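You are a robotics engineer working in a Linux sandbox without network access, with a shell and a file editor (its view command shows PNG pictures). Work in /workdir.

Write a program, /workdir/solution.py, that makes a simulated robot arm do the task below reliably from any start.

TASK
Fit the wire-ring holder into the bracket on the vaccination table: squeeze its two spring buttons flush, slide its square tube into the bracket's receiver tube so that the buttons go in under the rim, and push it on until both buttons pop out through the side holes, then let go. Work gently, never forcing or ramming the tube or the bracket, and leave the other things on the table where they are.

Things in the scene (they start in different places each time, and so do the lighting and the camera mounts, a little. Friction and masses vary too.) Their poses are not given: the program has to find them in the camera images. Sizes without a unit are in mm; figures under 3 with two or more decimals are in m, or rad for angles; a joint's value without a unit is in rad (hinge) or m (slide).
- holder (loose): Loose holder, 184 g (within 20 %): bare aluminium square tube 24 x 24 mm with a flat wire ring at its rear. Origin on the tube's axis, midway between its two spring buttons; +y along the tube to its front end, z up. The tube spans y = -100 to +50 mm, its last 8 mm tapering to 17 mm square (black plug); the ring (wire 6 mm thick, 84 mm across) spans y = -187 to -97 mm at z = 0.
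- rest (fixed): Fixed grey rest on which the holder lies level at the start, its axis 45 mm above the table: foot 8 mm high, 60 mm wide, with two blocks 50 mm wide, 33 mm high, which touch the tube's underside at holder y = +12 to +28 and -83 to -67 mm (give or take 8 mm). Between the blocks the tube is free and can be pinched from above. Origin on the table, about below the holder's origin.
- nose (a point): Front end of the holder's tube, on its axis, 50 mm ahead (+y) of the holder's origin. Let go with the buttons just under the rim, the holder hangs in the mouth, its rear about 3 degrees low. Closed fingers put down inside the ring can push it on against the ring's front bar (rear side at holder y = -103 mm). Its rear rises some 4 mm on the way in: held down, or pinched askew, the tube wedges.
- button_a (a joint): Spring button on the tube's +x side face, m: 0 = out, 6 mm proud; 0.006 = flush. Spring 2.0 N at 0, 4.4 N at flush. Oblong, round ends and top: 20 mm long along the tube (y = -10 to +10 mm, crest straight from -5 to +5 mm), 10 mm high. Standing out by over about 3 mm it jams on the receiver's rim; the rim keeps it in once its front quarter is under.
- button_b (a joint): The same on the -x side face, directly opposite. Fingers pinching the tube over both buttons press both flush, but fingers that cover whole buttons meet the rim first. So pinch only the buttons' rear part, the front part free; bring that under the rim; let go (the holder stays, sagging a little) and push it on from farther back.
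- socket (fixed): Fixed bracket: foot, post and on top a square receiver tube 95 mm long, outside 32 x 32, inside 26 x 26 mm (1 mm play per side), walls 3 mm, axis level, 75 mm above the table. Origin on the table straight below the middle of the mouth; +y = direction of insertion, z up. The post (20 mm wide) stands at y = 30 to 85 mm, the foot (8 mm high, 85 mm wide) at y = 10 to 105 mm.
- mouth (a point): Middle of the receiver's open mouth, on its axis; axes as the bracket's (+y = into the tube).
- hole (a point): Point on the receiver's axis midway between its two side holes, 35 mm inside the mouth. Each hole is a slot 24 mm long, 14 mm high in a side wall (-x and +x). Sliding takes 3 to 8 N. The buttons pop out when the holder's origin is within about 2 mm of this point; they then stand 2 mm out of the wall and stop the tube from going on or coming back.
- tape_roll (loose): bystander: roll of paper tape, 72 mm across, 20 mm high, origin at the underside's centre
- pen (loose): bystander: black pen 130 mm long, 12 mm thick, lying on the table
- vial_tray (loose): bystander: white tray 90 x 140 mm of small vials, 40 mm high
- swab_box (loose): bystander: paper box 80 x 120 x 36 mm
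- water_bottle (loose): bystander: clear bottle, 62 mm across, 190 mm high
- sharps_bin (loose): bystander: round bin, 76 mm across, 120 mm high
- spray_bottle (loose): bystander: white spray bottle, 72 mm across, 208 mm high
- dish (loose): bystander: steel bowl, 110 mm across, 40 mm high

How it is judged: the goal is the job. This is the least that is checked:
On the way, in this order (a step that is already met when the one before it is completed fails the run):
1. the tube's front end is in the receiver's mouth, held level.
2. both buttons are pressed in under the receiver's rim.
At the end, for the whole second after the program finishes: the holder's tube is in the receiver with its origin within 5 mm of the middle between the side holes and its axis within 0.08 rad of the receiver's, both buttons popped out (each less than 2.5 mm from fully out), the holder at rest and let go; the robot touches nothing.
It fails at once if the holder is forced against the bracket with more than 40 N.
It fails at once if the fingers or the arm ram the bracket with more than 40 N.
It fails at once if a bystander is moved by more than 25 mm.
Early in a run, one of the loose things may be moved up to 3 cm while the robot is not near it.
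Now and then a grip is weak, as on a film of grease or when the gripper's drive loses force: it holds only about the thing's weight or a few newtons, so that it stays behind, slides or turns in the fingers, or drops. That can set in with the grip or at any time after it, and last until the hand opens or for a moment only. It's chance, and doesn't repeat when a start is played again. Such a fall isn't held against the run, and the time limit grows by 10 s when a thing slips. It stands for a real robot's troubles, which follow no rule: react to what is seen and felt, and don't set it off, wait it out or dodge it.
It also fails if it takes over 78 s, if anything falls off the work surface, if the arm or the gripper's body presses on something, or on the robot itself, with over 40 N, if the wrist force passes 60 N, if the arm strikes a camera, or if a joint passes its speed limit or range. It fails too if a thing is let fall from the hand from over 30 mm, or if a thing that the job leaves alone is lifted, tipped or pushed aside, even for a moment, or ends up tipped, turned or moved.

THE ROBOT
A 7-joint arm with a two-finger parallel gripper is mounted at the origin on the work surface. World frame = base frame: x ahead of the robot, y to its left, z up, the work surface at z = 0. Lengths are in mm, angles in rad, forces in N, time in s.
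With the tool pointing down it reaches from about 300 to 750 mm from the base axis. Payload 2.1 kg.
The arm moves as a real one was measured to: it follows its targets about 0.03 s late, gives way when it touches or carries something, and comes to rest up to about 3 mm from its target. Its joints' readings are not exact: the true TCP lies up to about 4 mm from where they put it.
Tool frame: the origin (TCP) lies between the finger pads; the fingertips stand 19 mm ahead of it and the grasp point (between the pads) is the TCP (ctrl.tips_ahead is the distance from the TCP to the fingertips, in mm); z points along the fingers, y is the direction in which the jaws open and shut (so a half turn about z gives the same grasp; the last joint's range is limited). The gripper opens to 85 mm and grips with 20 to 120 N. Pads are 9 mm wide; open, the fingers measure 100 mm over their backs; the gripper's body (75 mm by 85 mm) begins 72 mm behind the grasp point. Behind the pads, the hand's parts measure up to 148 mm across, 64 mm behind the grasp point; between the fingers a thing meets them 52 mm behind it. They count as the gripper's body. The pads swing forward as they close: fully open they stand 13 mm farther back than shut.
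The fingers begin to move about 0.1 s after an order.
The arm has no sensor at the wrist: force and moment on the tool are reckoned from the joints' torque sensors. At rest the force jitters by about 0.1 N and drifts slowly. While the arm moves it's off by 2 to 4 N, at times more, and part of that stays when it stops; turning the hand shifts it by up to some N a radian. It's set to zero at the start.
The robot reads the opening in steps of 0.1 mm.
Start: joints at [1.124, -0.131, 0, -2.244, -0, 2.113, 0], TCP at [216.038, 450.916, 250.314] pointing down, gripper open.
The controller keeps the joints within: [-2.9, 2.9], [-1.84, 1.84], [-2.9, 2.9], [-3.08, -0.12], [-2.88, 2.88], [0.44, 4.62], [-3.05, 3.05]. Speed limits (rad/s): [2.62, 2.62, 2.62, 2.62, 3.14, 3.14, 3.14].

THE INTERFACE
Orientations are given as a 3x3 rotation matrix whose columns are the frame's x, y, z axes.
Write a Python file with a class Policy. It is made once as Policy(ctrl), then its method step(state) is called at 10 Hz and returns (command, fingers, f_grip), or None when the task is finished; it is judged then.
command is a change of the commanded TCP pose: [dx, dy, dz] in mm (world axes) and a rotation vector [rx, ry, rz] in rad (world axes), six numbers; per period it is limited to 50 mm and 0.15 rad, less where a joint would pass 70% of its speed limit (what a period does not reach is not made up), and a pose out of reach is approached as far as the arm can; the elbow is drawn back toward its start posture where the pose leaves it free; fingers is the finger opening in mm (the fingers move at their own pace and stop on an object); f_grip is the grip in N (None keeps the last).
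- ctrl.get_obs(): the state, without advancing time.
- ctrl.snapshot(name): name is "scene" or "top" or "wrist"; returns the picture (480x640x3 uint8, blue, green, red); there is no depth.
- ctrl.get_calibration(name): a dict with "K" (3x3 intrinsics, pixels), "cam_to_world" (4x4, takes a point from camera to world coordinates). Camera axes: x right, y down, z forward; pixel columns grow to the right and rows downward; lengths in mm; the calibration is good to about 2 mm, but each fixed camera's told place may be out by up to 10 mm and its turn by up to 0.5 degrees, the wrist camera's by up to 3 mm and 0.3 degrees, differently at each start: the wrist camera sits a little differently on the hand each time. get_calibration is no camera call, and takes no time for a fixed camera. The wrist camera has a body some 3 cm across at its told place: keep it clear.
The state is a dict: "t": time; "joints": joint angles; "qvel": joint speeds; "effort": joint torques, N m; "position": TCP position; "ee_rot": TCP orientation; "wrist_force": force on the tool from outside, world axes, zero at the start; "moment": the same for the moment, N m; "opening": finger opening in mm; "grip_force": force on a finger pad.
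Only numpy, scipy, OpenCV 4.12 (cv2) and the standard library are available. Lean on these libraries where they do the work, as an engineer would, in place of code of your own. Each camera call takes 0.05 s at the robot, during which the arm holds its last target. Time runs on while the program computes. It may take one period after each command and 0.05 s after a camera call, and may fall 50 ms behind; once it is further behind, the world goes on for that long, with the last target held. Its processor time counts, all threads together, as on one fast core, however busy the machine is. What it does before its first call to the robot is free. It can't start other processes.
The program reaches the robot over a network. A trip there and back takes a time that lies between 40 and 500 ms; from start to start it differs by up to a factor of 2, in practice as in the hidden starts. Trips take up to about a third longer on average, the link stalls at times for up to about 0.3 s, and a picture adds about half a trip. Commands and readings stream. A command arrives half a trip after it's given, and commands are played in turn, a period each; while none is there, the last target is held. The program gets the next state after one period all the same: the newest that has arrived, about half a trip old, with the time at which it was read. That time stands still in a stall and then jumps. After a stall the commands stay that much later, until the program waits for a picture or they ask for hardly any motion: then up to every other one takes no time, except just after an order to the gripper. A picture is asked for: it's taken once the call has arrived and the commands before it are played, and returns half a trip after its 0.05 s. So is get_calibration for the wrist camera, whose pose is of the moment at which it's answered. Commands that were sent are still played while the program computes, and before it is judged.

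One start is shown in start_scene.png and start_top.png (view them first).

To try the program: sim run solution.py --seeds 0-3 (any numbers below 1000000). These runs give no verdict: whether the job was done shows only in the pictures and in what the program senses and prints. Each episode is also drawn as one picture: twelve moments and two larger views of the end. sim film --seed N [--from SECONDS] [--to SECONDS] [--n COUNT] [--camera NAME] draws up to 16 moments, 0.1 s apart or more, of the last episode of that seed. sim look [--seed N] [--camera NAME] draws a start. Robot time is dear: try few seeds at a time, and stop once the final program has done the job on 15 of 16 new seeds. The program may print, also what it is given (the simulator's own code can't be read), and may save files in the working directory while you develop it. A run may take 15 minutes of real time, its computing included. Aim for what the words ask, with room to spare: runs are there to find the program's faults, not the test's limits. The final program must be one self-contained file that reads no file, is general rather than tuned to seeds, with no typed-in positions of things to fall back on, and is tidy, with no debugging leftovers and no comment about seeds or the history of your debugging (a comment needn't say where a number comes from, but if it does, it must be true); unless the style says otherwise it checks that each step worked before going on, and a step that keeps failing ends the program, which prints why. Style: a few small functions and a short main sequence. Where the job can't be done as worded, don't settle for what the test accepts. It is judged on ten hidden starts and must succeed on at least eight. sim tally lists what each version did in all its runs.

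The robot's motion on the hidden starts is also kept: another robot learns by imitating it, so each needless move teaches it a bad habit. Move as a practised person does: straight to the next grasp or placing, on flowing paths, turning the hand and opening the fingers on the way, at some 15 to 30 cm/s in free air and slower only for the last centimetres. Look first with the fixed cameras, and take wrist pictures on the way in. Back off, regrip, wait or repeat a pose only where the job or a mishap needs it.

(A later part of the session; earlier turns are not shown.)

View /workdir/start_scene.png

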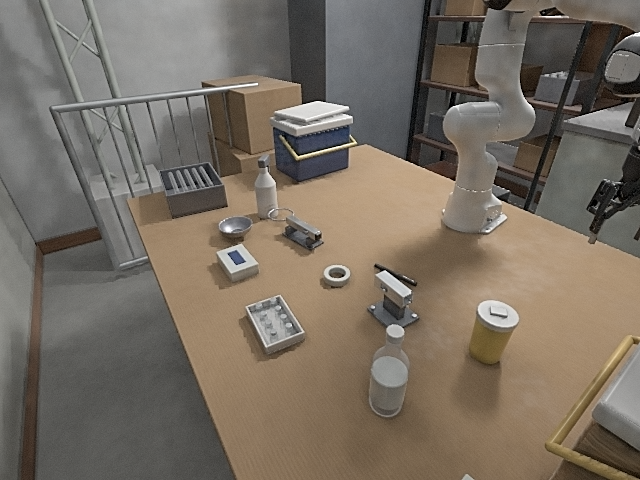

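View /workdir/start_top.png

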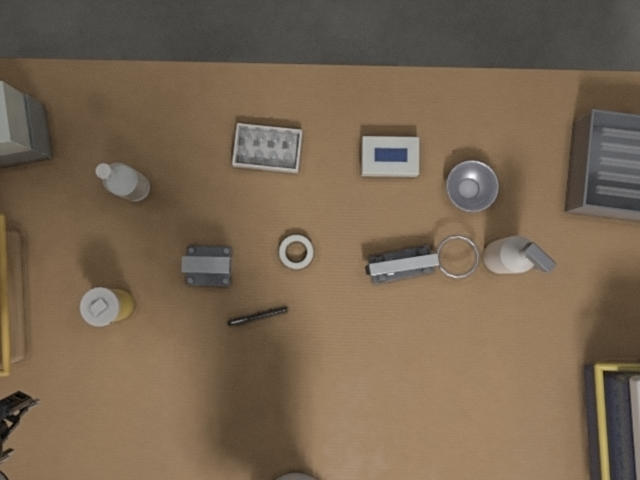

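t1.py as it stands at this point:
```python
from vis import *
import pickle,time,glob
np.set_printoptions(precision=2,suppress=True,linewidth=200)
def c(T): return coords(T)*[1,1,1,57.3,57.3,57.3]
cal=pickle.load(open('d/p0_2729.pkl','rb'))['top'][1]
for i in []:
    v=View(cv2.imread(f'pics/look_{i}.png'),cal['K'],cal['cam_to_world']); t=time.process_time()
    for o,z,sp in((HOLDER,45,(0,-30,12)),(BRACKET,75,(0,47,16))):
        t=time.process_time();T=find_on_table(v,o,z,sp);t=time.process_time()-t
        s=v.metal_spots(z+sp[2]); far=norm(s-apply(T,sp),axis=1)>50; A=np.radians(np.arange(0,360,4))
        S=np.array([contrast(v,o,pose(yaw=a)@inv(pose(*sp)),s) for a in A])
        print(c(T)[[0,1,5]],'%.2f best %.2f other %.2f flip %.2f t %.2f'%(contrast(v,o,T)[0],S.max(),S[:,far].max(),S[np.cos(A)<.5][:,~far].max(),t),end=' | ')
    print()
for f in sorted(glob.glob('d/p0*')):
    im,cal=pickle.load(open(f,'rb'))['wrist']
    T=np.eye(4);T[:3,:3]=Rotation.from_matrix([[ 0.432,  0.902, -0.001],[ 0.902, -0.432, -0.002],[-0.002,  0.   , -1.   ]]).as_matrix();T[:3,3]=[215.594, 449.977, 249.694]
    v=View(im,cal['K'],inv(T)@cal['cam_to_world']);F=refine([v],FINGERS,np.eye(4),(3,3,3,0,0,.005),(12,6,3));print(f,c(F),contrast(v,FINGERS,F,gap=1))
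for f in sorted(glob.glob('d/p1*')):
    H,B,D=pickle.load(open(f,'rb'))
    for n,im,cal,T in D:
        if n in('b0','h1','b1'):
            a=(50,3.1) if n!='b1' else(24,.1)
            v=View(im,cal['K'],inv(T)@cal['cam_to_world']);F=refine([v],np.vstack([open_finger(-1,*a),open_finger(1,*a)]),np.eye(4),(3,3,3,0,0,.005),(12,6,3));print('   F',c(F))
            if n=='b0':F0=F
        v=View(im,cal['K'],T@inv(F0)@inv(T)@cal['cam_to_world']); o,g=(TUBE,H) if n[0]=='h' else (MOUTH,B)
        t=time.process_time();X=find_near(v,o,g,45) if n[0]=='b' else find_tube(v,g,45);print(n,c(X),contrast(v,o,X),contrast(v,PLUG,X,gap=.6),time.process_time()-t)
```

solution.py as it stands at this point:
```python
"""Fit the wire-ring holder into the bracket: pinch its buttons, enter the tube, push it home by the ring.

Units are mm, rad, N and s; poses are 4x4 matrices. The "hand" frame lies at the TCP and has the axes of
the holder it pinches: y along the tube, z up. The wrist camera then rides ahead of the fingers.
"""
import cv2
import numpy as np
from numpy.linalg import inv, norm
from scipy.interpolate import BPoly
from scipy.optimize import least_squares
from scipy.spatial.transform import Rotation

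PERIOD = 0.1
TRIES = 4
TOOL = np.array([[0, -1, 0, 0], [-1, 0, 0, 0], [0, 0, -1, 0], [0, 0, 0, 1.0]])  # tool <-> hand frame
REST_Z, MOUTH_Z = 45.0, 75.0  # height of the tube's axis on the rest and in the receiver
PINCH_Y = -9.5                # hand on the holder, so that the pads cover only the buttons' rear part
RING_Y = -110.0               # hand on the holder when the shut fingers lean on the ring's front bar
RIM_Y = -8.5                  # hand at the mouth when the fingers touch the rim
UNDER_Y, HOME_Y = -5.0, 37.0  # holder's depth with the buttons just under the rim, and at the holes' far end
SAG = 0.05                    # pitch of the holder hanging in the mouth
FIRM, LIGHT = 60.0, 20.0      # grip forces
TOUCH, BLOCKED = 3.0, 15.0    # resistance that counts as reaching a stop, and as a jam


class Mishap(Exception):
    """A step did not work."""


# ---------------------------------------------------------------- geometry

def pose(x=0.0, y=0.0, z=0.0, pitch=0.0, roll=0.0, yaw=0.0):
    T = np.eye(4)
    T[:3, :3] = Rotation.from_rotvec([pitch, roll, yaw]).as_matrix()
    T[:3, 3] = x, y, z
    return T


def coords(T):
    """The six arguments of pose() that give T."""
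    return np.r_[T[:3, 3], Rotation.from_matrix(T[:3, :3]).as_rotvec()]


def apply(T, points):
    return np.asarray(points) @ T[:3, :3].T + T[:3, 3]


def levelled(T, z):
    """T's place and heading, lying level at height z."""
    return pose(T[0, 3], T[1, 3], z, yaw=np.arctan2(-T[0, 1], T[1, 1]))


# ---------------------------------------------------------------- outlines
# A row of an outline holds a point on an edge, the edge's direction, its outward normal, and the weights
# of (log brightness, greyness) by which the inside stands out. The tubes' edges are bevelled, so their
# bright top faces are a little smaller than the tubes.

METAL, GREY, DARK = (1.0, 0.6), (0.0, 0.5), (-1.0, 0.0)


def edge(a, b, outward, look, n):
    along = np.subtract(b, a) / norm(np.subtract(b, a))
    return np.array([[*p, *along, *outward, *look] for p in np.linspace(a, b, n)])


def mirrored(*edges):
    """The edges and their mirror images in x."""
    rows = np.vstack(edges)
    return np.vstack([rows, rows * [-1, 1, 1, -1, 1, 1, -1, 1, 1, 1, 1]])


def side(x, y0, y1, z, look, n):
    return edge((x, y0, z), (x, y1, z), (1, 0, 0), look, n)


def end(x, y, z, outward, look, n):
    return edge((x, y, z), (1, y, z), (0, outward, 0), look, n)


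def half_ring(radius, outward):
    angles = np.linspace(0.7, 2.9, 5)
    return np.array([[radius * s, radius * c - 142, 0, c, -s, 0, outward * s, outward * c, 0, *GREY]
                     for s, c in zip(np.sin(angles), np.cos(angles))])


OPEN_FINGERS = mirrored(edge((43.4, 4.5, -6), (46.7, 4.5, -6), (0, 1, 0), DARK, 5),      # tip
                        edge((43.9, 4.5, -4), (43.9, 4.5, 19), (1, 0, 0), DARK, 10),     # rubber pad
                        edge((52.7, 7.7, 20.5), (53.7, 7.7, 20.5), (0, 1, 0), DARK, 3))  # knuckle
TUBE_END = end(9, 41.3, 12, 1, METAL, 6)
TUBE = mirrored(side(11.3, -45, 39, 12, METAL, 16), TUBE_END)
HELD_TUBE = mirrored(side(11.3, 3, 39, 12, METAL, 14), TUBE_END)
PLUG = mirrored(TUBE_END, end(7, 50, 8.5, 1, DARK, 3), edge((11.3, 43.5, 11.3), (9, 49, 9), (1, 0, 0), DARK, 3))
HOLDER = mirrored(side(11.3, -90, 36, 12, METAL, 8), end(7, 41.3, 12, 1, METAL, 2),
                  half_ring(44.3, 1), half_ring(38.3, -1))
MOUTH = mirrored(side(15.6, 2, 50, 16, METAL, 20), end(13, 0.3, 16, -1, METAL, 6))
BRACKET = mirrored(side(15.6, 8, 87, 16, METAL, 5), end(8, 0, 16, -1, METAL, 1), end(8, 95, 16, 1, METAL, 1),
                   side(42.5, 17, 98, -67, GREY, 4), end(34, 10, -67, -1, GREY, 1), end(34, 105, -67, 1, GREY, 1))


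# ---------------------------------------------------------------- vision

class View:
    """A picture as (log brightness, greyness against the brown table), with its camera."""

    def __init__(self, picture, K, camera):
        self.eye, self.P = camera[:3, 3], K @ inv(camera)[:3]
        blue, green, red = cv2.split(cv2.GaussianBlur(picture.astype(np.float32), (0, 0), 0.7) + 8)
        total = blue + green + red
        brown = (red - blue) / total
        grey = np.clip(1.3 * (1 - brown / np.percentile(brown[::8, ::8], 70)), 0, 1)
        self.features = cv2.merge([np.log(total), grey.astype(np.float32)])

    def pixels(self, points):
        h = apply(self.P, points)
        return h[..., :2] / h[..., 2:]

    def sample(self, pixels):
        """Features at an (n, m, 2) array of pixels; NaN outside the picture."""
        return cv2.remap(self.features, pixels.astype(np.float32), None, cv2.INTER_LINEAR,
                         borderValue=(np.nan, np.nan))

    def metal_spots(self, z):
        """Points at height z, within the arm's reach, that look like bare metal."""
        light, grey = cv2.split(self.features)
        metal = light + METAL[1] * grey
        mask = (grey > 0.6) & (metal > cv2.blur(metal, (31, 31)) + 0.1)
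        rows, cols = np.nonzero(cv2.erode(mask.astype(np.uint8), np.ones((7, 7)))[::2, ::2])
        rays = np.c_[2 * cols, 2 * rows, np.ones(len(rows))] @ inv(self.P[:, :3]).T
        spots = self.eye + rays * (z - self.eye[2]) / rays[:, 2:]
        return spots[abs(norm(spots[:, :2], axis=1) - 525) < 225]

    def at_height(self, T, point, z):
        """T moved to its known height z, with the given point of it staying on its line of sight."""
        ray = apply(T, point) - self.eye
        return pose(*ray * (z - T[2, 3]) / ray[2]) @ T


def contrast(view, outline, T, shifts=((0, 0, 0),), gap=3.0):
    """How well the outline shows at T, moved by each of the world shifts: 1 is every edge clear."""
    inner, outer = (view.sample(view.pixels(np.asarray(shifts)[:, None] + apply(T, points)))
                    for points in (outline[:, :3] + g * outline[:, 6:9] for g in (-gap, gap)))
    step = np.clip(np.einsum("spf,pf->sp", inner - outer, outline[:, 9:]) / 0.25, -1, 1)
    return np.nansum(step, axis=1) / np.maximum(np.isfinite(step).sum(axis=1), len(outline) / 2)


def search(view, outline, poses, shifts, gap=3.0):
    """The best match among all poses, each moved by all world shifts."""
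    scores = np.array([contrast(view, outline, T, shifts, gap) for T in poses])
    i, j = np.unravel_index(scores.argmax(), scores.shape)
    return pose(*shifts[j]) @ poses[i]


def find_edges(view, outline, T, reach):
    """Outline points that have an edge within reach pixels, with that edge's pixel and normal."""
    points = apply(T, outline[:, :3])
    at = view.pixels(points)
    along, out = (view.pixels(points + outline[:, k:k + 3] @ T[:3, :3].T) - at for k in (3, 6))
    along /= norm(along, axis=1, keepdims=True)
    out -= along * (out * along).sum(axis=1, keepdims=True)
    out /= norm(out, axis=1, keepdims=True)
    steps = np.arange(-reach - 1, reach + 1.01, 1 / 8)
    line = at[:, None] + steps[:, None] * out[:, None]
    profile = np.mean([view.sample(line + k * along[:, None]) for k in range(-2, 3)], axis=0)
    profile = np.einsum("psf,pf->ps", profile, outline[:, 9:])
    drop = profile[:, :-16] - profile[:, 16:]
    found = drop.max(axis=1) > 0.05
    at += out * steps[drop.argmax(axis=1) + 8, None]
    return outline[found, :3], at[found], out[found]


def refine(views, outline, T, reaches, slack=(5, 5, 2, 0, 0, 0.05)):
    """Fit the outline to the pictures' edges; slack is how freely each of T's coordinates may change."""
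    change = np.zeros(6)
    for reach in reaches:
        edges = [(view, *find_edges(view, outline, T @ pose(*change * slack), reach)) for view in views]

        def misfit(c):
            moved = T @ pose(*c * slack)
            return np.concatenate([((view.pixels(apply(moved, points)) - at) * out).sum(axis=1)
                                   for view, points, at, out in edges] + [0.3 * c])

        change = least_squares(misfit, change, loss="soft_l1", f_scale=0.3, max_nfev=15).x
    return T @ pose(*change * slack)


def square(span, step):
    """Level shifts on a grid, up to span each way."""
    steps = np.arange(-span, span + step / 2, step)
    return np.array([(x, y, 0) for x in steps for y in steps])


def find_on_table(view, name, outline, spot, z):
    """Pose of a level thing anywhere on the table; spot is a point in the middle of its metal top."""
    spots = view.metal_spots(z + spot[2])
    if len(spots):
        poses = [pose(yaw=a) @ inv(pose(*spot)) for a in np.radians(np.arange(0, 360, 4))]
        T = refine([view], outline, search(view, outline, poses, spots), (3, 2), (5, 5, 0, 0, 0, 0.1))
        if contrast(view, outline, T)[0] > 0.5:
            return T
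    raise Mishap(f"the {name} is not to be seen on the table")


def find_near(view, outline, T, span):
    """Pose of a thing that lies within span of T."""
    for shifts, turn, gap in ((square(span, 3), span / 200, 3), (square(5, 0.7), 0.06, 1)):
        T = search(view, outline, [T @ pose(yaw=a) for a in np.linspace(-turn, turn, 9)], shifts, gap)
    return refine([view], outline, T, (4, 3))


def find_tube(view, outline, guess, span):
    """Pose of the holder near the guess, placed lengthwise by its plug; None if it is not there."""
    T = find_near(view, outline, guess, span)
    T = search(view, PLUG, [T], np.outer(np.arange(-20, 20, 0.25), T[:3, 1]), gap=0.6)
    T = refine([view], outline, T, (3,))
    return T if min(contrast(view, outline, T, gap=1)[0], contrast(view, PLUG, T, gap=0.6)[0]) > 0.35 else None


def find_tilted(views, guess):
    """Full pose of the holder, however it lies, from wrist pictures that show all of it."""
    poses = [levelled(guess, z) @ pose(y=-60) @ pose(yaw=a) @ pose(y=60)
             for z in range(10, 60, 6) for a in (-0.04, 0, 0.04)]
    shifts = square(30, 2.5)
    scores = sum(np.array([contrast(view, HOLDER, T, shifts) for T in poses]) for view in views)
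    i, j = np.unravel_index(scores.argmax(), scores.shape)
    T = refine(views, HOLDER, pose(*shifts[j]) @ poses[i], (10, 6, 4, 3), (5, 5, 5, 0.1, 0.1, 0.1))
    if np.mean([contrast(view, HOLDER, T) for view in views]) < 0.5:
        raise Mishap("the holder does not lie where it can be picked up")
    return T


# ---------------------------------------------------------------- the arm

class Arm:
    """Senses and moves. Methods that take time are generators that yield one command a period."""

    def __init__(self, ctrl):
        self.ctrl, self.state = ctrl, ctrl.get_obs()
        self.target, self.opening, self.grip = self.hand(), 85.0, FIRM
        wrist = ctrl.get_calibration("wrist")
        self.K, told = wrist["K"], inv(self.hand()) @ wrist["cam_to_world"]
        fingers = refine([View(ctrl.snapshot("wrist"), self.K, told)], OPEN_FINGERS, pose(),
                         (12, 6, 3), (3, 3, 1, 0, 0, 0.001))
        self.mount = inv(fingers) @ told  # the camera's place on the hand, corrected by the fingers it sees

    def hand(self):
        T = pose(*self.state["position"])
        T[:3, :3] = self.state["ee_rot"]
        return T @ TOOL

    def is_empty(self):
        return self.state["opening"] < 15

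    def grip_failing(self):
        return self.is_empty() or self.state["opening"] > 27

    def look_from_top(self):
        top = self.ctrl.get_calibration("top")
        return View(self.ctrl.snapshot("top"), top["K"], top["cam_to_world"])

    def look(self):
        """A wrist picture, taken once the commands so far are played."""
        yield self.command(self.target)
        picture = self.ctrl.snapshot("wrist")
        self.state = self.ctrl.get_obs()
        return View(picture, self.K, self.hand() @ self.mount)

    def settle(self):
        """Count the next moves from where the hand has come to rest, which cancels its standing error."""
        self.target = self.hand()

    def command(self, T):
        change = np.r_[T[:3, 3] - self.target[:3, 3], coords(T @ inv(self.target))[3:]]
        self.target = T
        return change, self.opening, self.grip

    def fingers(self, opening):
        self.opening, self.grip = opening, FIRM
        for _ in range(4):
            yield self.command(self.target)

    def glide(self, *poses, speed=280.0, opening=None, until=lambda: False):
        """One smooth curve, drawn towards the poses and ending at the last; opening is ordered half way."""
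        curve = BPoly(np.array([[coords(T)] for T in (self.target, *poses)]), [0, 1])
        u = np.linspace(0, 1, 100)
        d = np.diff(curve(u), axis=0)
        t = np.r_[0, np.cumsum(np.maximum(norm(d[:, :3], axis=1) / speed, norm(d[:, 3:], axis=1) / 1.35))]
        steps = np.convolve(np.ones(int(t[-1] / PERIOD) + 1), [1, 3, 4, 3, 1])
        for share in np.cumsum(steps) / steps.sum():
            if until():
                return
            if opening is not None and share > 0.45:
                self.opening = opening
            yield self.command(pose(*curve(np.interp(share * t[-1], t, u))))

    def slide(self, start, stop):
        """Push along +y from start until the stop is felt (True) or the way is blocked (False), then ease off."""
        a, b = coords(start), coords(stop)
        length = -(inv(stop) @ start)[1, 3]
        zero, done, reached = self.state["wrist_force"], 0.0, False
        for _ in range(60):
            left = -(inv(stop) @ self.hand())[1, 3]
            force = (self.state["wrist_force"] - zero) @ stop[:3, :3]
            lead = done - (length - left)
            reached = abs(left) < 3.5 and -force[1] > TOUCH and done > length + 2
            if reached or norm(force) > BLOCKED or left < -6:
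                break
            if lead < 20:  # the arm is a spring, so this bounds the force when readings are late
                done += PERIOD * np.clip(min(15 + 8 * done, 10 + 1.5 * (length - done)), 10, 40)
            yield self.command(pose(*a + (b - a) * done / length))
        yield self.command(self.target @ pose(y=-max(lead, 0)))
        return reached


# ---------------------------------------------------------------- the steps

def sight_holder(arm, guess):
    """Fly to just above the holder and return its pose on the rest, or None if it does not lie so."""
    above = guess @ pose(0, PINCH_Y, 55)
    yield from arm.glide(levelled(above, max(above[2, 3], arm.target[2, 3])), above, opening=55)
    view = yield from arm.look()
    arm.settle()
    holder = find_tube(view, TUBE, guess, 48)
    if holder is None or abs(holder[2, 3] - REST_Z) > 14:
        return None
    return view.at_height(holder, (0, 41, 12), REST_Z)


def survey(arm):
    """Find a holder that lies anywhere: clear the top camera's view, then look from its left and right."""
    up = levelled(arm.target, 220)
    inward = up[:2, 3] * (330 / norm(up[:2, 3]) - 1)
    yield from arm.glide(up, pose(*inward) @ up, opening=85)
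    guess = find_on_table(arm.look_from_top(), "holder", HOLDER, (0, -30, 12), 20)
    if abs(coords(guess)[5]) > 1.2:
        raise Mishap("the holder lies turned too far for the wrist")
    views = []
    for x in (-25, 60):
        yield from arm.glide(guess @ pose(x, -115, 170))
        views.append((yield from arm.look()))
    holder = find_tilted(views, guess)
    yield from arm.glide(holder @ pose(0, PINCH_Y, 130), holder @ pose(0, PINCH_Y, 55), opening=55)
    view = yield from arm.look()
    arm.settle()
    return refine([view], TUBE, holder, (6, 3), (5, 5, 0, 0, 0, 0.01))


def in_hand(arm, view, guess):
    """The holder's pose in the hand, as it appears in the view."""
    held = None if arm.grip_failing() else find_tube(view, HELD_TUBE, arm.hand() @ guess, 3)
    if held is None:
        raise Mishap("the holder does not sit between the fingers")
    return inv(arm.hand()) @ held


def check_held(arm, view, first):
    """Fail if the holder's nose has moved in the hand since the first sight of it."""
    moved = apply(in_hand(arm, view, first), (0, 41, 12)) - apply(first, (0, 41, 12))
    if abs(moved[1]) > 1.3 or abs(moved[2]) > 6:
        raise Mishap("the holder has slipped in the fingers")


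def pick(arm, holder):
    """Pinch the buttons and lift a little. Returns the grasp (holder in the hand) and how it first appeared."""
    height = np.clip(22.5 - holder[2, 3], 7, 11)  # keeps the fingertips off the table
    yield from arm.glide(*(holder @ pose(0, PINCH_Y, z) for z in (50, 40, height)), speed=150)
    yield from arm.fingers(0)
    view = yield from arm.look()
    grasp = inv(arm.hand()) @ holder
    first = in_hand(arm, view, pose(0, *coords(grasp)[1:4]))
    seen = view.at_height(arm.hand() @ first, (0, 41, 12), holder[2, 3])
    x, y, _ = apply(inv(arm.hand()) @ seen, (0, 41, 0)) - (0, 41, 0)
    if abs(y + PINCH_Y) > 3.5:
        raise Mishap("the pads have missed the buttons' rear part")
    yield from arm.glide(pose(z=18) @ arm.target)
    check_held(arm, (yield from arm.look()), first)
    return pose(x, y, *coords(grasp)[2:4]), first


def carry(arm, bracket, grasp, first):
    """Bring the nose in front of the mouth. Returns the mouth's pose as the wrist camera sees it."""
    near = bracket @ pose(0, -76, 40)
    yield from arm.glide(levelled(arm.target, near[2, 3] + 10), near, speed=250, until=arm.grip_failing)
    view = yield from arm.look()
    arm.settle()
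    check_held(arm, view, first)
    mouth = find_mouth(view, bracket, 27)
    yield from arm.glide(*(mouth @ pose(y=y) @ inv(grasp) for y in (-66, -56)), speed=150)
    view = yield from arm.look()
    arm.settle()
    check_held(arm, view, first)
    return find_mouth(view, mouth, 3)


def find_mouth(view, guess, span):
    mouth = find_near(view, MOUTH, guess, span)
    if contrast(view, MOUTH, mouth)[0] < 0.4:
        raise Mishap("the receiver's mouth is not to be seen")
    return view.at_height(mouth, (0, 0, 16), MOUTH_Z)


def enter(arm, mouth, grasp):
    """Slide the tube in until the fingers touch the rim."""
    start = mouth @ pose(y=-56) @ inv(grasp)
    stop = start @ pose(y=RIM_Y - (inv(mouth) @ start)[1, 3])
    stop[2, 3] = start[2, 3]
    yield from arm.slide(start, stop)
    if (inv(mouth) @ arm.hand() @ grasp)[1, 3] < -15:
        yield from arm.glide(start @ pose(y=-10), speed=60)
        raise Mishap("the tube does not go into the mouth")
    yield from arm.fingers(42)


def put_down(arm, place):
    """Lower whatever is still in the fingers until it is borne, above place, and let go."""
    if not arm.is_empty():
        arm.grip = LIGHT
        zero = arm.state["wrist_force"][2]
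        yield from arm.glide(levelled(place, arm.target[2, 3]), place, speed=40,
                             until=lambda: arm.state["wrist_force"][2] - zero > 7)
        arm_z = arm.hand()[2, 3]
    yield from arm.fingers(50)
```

```bash
cd /workdir; python3 - <<'E'
s=open('solution.py').read()
s=s[:s.index('def pick(')]+'''def pinch(arm, holder):
    """Come down from above the holder and close the fingers over the rear of its buttons."""
    height = np.clip(23 - holder[2, 3], 7, 11)  # keeps the fingertips off the table
    yield from arm.glide(*(holder @ pose(0, PINCH_Y, z) for z in (50, 40, height)), speed=150)
    yield from arm.fingers(0)


def pick(arm, holder):
    """Pinch the holder and lift it a little. Returns the grasp (holder in the hand) and how it first appeared."""
    yield from pinch(arm, holder)
    view = yield from arm.look()
    place, grasp = arm.target, coords(inv(arm.hand()) @ holder)
    try:
        first = in_hand(arm, view, pose(0, *grasp[1:4]))
        seen = view.at_height(arm.hand() @ first, SHOULDER, holder[2, 3])
        x, y, _ = apply(inv(arm.hand()) @ seen, SHOULDER) - apply(pose(pitch=grasp[3]), SHOULDER)
        if abs(y + PINCH_Y) > 3.5:
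            raise Mishap("the pads have missed the buttons' rear part")
        yield from arm.glide(pose(z=14) @ place)
        check_held(arm, (yield from arm.look()), first)
    except Mishap:
        yield from put_down(arm, [place], 25)
        raise
    return pose(x, y, *grasp[2:4]), first


def carry(arm, mouth, grasp, first):
    """Bring the nose in front of the mouth. Returns the mouth's pose as the wrist camera sees it."""
    near = mouth @ pose(0, -78, 40)
    yield from arm.glide(levelled(arm.target, near[2, 3] + 10), near, speed=250, until=arm.grip_failing)
    view = yield from arm.look()
    arm.settle()
    check_held(arm, view, first)
    mouth = find_mouth(view, mouth, 27)
    yield from arm.glide(*(mouth @ pose(y=y) @ inv(grasp) for y in (READY_Y - 10, READY_Y)), speed=150)
    view = yield from arm.look()
    arm.settle()
    check_held(arm, view, first)
    return find_mouth(view, mouth, 3)


def enter(arm, mouth, grasp, depth):
    """Slide the tube on from the given depth until the fingers touch the rim, and let go."""
    start = mouth @ pose(y=depth) @ inv(grasp)
    stop = mouth @ pose(y=RIM_Y + grasp[1, 3]) @ inv(grasp)
    yield from arm.slide(start, stop)
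    if arm.is_empty() or (inv(mouth) @ arm.hand() @ grasp)[1, 3] < -15:
        yield from arm.glide(mouth @ pose(y=READY_Y - 15) @ inv(grasp), speed=60)
        raise Mishap("the tube has not gone into the mouth")
    yield from arm.fingers(42)


def push_ring(arm, mouth):
    """Push with shut fingers inside the ring, then lift them out. Returns (latched, the holder's depth)."""
    start = mouth @ pose(0, RING_Y - 15, 2)
    yield from arm.glide(levelled(arm.target, MOUTH_Z + 70), start @ pose(0, -10, 70), start, speed=220, opening=0)
    latched = yield from arm.slide(start, mouth @ pose(0, HOME_Y + RING_Y, 8))
    depth = (inv(mouth) @ arm.hand())[1, 3] - RING_Y
    yield from arm.glide(arm.target @ pose(y=-15), arm.target @ pose(0, -15, 55))
    return latched, depth


def push_home(arm, mouth):
    """Push until the popped buttons stop the tube; squeeze them again if they have caught on the rim."""
    for _ in range(TRIES):
        latched, depth = yield from push_ring(arm, mouth)
        if latched:
            return True
        if depth > HOME_Y + 4:
            raise Mishap("the holder is no longer in the mouth")
        print(f"the holder sticks at a depth of {depth:.0f} mm")
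        if depth < UNDER_Y + 1:
            hanging = mouth @ pose(z=-1, pitch=SAG) @ pose(y=depth)
            yield from arm.glide(hanging @ pose(0, PINCH_Y, 55), opening=50)
            yield from pinch(arm, hanging)
            grasp = inv(arm.target) @ hanging
            yield from arm.glide(mouth @ pose(y=depth) @ inv(grasp))
            yield from enter(arm, mouth, grasp, depth)
    return False


def put_down(arm, path, speed):
    """Lower what is still in the fingers, lightly held so that it can turn flat, and let go."""
    if arm.opening == 0 and not arm.is_empty():
        arm.grip, zero = LIGHT, arm.state["wrist_force"]
        yield from arm.glide(*path, speed=speed, until=lambda: norm(arm.state["wrist_force"] - zero) > 10)
    yield from arm.fingers(55)


def way_to_bare_table(top, hand):
    """Path from the hand to the nearest place where the holder can lie clear of everything."""
    hand = levelled(hand, hand[2, 3])
    footprint = apply(levelled(hand, 0), [(x, y, 0) for x in range(-54, 55, 9) for y in range(-190, 90, 9)])
    shifts = square(150, 10)
    taken = ~(top.sample(top.pixels(shifts[:, None] + footprint))[..., 1] < 0.5)
    there = pose(*shifts[np.argmin(30 * taken.sum(axis=1) + norm(shifts, axis=1))]) @ hand
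    return [pose(z=25) @ hand, pose(z=25) @ there, there, levelled(there, 23)]


def main(arm):
    top = arm.look_from_top()
    bracket = find_on_table(top, "bracket", BRACKET, (0, 47, 16), MOUTH_Z)
    on_rest = find_on_table(top, "holder", HOLDER, (0, -30, 12), REST_Z)
    for _ in range(TRIES):
        try:
            if on_rest is not None:
                on_rest = yield from sight_holder(arm, on_rest)
            holder = on_rest if on_rest is not None else (yield from survey(arm))
            grasp, first = yield from pick(arm, holder)
            on_rest = None
            mouth = yield from carry(arm, bracket, grasp, first)
            yield from enter(arm, mouth, grasp, READY_Y)
            latched = yield from push_home(arm, mouth)
            print("done: the buttons have latched" if latched else "giving up: the holder will not slide home")
            return
        except Mishap as why:
            print(why)
            yield from put_down(arm, way_to_bare_table(top, arm.target), 100)
    print(f"giving up after {TRIES} tries")


class Policy:
    def __init__(self, ctrl):
        self.arm = Arm(ctrl)
        self.commands = main(self.arm)

    def step(self, state):
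        self.arm.state = state
        try:
            return next(self.commands, None)
        except Mishap as why:
            print("giving up:", why)
            return None
'''
s=s.replace('(0, 41, 12)','SHOULDER').replace("UNDER_Y, HOME_Y =","READY_Y = -55.0               # holder's depth with the nose just short of the mouth\nUNDER_Y, HOME_Y =").replace("SAG = 0.05","SHOULDER = (0, 41, 12)        # where the tube's top face meets the plug\nSAG = 0.05")
open('solution.py','w').write(s)
E
cat > tail.py <<'E'

# ---- dev logging
import pickle, sys
np.set_printoptions(precision=1,suppress=True,linewidth=200)
def _c(T): return None if T is None else coords(T)*[1,1,1,57.3,57.3,57.3]
_D=dict(L=[],I=[],B=None,tag='',id=0,top=[])
def _wrapg(n):
    f=globals()[n]
    def g(arm,*a):
        _D['tag']=n; _D['n0']=len(_D['L']); _D[n]=_D.get(n,0)+1
        r=yield from f(arm,*a)
        t='%.1f'%arm.state['t']
        if n in('sight_holder','survey'): print(t,n,_c(r))
        if n=='pick': print(t,n,_c(r[0]),'open %.1f'%arm.state['opening'])
        if n=='carry': _D['B']=r
        if n=='enter': print(t,n,_c(inv(_D['B'])@arm.hand()))
        if n=='push_ring': print(t,n,r[0],'%.1f'%r[1])
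        return r
    globals()[n]=g
for n in 'sight_holder survey pick carry enter push_ring put_down'.split(): _wrapg(n)
_ft=find_tube
def find_tube(v,o,g,s):
    T=_ft(v,o,g,s)
    print('    tube',None if T is None else (apply(inv(g)@T,SHOULDER)-SHOULDER,'%.2f %.2f'%(contrast(v,o,T,gap=1)[0],contrast(v,PLUG,T,gap=.6)[0])));return T
_fm=find_mouth
def find_mouth(v,g,s):
    T=_fm(v,g,s);print('    mouth',_c(inv(g)@T),'%.2f'%contrast(v,MOUTH,T)[0]);return T
_vi=View.__init__
def _vinit(s,p,K,c): _vi(s,p,K,c); _D['I'].append((_D['tag'],p,K,c,_D['arm'].hand() if 'arm' in _D else None))
View.__init__=_vinit
_P=Policy
class Policy(_P):
    def step(s,st):
        _D['arm']=s.arm
        r=super().step(st)
        if r is not None and 'inject' in globals(): r=inject(s.arm,r)
        _D['L'].append((_D['tag'],dict(st),s.arm.target.copy(),s.arm.hand()))
        if not _D['id']: _D['id']=int(_D['I'][0][1].sum()%100000); print('ID',_D['id'],'mount',_c(s.arm.mount)[:3])
        if r is None or (len(_D['L'])%25==0 and _D.get('put_down')): pickle.dump((_D['L'],_D['I'],pose() if _D['B'] is None else _D['B']),open('d/e_%d.pkl'%_D['id'],'wb'))
        return r
E
cat solution.py tail.py > dev.py; sim run dev.py --seeds 5-10
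```

```text
seed 5: stopped at 0.00 s: the program stopped with an error, or used up its computing time (0.0 s)
  peaks (forces smoothed over 0.04 s; joint_speed as a share of its limit): {'wrist_N': 0.0, 'joint_speed': 0.0}
  printed:
    Traceback (most recent call last):
      File "/workdir/dev.py", line 521, in <module>
        _fm=find_mouth
            ^^^^^^^^^^
    NameError: name 'find_mouth' is not defined
seed 6: stopped at 0.00 s: the program stopped with an error, or used up its computing time (0.0 s)
  peaks (forces smoothed over 0.04 s; joint_speed as a share of its limit): {'wrist_N': 0.0, 'joint_speed': 0.0}
  printed:
    Traceback (most recent call last):
      File "/workdir/dev.py", line 521, in <module>
        _fm=find_mouth
            ^^^^^^^^^^
    NameError: name 'find_mouth' is not defined
seed 7: stopped at 0.00 s: the program stopped with an error, or used up its computing time (0.0 s)
  peaks (forces smoothed over 0.04 s; joint_speed as a share of its limit): {'wrist_N': 0.0, 'joint_speed': 0.0}
  printed:
    Traceback (most recent call last):
      File "/workdir/dev.py", line 521, in <module>
        _fm=find_mouth
            ^^^^^^^^^^
    NameError: name 'find_mouth' is not defined
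seed 8: stopped at 0.00 s: the program stopped with an error, or used up its computing time (0.0 s)
  peaks (forces smoothed over 0.04 s; joint_speed as a share of its limit): {'wrist_N': 0.0, 'joint_speed': 0.0}
  printed:
    Traceback (most recent call last):
      File "/workdir/dev.py", line 521, in <module>
        _fm=find_mouth
            ^^^^^^^^^^
    NameError: name 'find_mouth' is not defined
seed 9: stopped at 0.00 s: the program stopped with an error, or used up its computing time (0.0 s)
  peaks (forces smoothed over 0.04 s; joint_speed as a share of its limit): {'wrist_N': 0.0, 'joint_speed': 0.0}
  printed:
    Traceback (most recent call last):
      File "/workdir/dev.py", line 521, in <module>
        _fm=find_mouth
            ^^^^^^^^^^
    NameError: name 'find_mouth' is not defined
seed 10: stopped at 0.00 s: the program stopped with an error, or used up its computing time (0.0 s)
  peaks (forces smoothed over 0.04 s; joint_speed as a share of its limit): {'wrist_N': 0.0, 'joint_speed': 0.0}
  printed:
    Traceback (most recent call last):
      File "/workdir/dev.py", line 521, in <module>
        _fm=find_mouth
            ^^^^^^^^^^
    NameError: name 'find_mouth' is not defined
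6 run
```

```bash
cd /workdir; python3 - <<'E'
s=open('solution.py').read()
s=s.replace('def find_tilted(','''def find_mouth(view, guess, span):
    mouth = find_near(view, MOUTH, guess, span)
    if contrast(view, MOUTH, mouth)[0] < 0.4:
        raise Mishap("the receiver's mouth is not to be seen")
    return view.at_height(mouth, (0, 0, 16), MOUTH_Z)


def find_tilted(''')
open('solution.py','w').write(s)
E
cat solution.py tail.py > dev.py
cat > t3.py <<'E'
from dev import *
from dev import _c
import time
cal=pickle.load(open('d/p0_2729.pkl','rb'))['top'][1]
for i in list(range(1,7))+list(range(9,21)):
    v=View(cv2.imread(f'pics/look_{i}.png'),cal['K'],cal['cam_to_world']); t=time.process_time()
    for o,z,sp in((HOLDER,45,(0,-30,12)),(BRACKET,75,(0,47,16))):
        T=find_on_table(v,'x',o,sp,z);print(_c(T)[[0,1,5]],'%.2f'%contrast(v,o,T)[0],(norm(v.metal_spots(z+sp[2])-apply(T,sp),axis=1)<7).sum(),end=' | ')
    print(len(v.metal_spots(50)),time.process_time()-t)
E
OMP_NUM_THREADS=1 python3 t3.py && sim run dev.py --seeds 5-8
```

```text
[ 495.6 -162.5   -3.4] 0.97 9 | [539.8 185.2  18.1] 1.00 10 | 845 0.418495502
[ 539.2 -165.5  -19.3] 0.87 7 | [526.   83.7 -15.7] 0.96 9 | 750 0.38995068999999993
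[ 501.7 -170.4  -12.9] 0.93 9 | [519.4 102.7   2.5] 0.98 12 | 910 0.471958275
[ 521.6 -162.9  -11. ] 0.92 7 | [564.8 134.2 -15. ] 1.00 10 | 1013 0.512149221
[ 484.1 -152.2  -19. ] 0.88 6 | [579.  157.8  -7. ] 0.98 10 | 941 0.47418594700000005
[ 554.8 -148.3   -4.7] 0.91 9 | [532.8 124.2  -4.9] 1.00 7 | 929 0.4728270160000001
[ 498.6 -143.8   10.9] 0.91 8 | [555.7 142.5 -11.7] 0.99 10 | 808 0.4054784180000004
[ 551.  -175.    -7.3] 0.93 9 | [527.4 158.9  10.2] 0.99 10 | 772 0.40134351300000004
[ 524.  -132.    13.6] 0.87 7 | [573.4  97.   11.3] 0.99 10 | 901 0.4502201190000008
[ 522.3 -218.    15. ] 0.97 8 | [582.1  74.3 -11.5] 0.98 10 | 741 0.3754291329999999
[ 511.5 -134.9  -13.6] 0.89 8 | [517.3 103.3 -18.7] 0.97 9 | 493 0.25183145100000015
[ 522.5 -195.7  -14.6] 0.99 8 | [527.1 157.3 -13.3] 1.00 10 | 543 0.28159273500000026
[ 500.4 -121.7  -15.8] 0.93 7 | [587.7 147.   -8.5] 0.97 9 | 835 0.4247885199999999
[ 519.9 -175.8    6.9] 0.94 10 | [564.5  97.5  15.3] 1.00 12 | 724 0.3479170820000004
[ 521.1 -190.3   -1.1] 0.99 9 | [543.  149.5 -16.1] 0.99 10 | 721 0.3450896280000002
[ 469.6 -135.9    0.8] 0.96 9 | [547.8  61.2  -3.2] 1.00 10 | 705 0.3432129460000004
[ 493.5 -172.6    4.6] 0.85 8 | [583.1  95.7  -5.9] 1.00 9 | 999 0.5052735029999997
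[ 580.2 -157.4    6.8] 0.91 9 | [566.9 257.3 165.1] 0.71 8 | 601 0.3046560109999996
seed 5: ran (18.44 s, 0.56 s of it while the program computed)
  peaks (forces smoothed over 0.04 s; joint_speed as a share of its limit): {'wrist_N': 5.92, 'joint_speed': 0.27}
  printed:
    ID 15713 mount [-16.   69.  150.1]
        tube (array([-0.1, -2. , -5. ]), '1.00 0.97')
    4.5 sight_holder [ 470.1 -161.2   45.     0.     0.   -22.5]
        tube (array([ 1.4, -0.4, -8.1]), '1.00 1.00')
        tube (array([ 0.1, -0.1, -0.5]), '1.00 1.00')
    7.0 pick [ 0.5  9.1 -7.8 -0.2  0.   0. ] open 21.5
        tube (array([-0.5,  0.3,  2.7]), '1.00 0.76')
        mouth [ 1.  -1.1  0.   0.   0.  -3. ] 1.00
        tube (array([-0.5,  0.3,  2.9]), '1.00 0.80')
        mouth [-0.6 -0.3  0.   0.   0.  -0.3] 1.00
    12.8 enter [ -0.6 -10.    8.4  -0.   -0.    0. ]
    17.0 push_ring True 37.0
    done: the buttons have latched
seed 6: ran (18.67 s, 0.48 s of it while the program computed)
  peaks (forces smoothed over 0.04 s; joint_speed as a share of its limit): {'wrist_N': 9.27, 'joint_speed': 0.26}
  printed:
    ID 82676 mount [-20.5  69.3 149.7]
        tube (array([-4.2,  1. ,  5.5]), '1.00 0.66')
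    4.4 sight_holder [ 566.1 -154.    45.     0.     0.    -4.2]
        tube (array([-0.5,  1. , -0.1]), '1.00 1.00')
        tube (array([ 0. , -0.3, -2. ]), '0.99 0.99')
    6.7 pick [-0.5  9.7 -7.4 -0.   0.   0. ] open 21.5
        tube (array([-0.4, -0.2, -0.1]), '0.99 0.93')
        mouth [-1.2  0.7  0.   0.   0.  -0.4] 0.99
        tube (array([-0.4, -0.1, -0.3]), '1.00 0.92')
        mouth [0.2 0.2 0.  0.  0.  0.3] 1.00
    12.2 enter [  0.4 -10.    7.8  -0.3   0.1  -0.1]
    17.1 push_ring True 37.3
    done: the buttons have latched
seed 7: ran (17.67 s, 0.44 s of it while the program computed)
  peaks (forces smoothed over 0.04 s; joint_speed as a share of its limit): {'wrist_N': 7.53, 'joint_speed': 0.32}
  printed:
    ID 58507 mount [-19.   69.2 151. ]
        tube (array([-3.4,  1.9,  5.3]), '0.96 0.95')
    4.1 sight_holder [ 499.5 -122.9   45.     0.     0.    11.7]
        tube (array([-0.5,  0.8,  1.7]), '1.00 1.00')
        tube (array([ 0. , -0.1, -0.8]), '1.00 1.00')
    6.4 pick [-0.2  9.  -7.6 -0.1  0.   0. ] open 21.5
        tube (array([-0.3,  0.1,  2.4]), '0.99 0.97')
        mouth [-1.6 -0.3  0.   0.   0.   0.5] 0.94
        tube (array([-0.3,  0.1,  2.5]), '0.99 0.97')
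        mouth [-0.   0.6  0.   0.   0.  -0.4] 1.00
    11.8 enter [ 0.4 -9.8  8.   0.   0.  -0.1]
    16.2 push_ring True 37.3
    done: the buttons have latched
seed 8: ran (18.58 s, 0.47 s of it while the program computed)
  peaks (forces smoothed over 0.04 s; joint_speed as a share of its limit): {'wrist_N': 7.05, 'joint_speed': 0.3}
  printed:
    ID 32103 mount [-18.8  69.9 151.6]
        tube (array([-4.6,  5.8,  6.8]), '0.99 0.74')
    4.5 sight_holder [ 548.4 -171.9   45.     0.     0.    -6.4]
        tube (array([-1. ,  2. ,  5.8]), '0.84 0.75')
        tube (array([ 0.2, -0.1, -0.4]), '0.83 0.77')
    6.9 pick [-0.3  9.9 -7.5 -0.   0.   0. ] open 21.5
        tube (array([ 0.1, -0.7, -4.8]), '0.97 0.93')
        mouth [-2.   2.4  0.   0.   0.   0.3] 0.97
        tube (array([ 0.1, -0.7, -4.5]), '0.98 0.94')
        mouth [ 0.1  1.8  0.   0.   0.  -0.2] 1.00
    12.6 enter [-0.1 -9.3  7.9 -0.2 -0.1  0. ]
    17.1 push_ring True 37.4
    done: the buttons have latched
seed 5 drawn, picture: /workdir/pics/film_16_5.png
seed 6 drawn, picture: /workdir/pics/film_16_6.png
seed 7 drawn, picture: /workdir/pics/film_16_7.png
seed 8 drawn, picture: /workdir/pics/film_16_8.png
4 run
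```

```bash
cd /workdir; cat > t4.py <<'E'
from dev import *
from dev import _c
cal=pickle.load(open('d/p0_2729.pkl','rb'))['top'][1]
im=cv2.imread(f'pics/look_20.png');v=View(im,cal['K'],cal['cam_to_world'])
light, grey = cv2.split(v.features);metal = light + METAL[1] * grey
mask = (grey > 0.6) & (metal > cv2.blur(metal, (31, 31)) + 0.1)
z=lambda a:cv2.resize(a[200:320,120:280],None,fx=4,fy=4,interpolation=2)
g=lambda a:cv2.cvtColor((a*255).astype(np.uint8),cv2.COLOR_GRAY2BGR)
R=[np.hstack([z(im),z(g(grey)),z(g(mask))])]
for f in (32103,15713):
    L,I,B=pickle.load(open(f'd/e_{f}.pkl','rb'));R.append(np.hstack([I[k][1] for k in(3,5,6)]))
cv2.imwrite('m.png',np.vstack(R))
E
python3 t4.py
```

View /workdir/m.png

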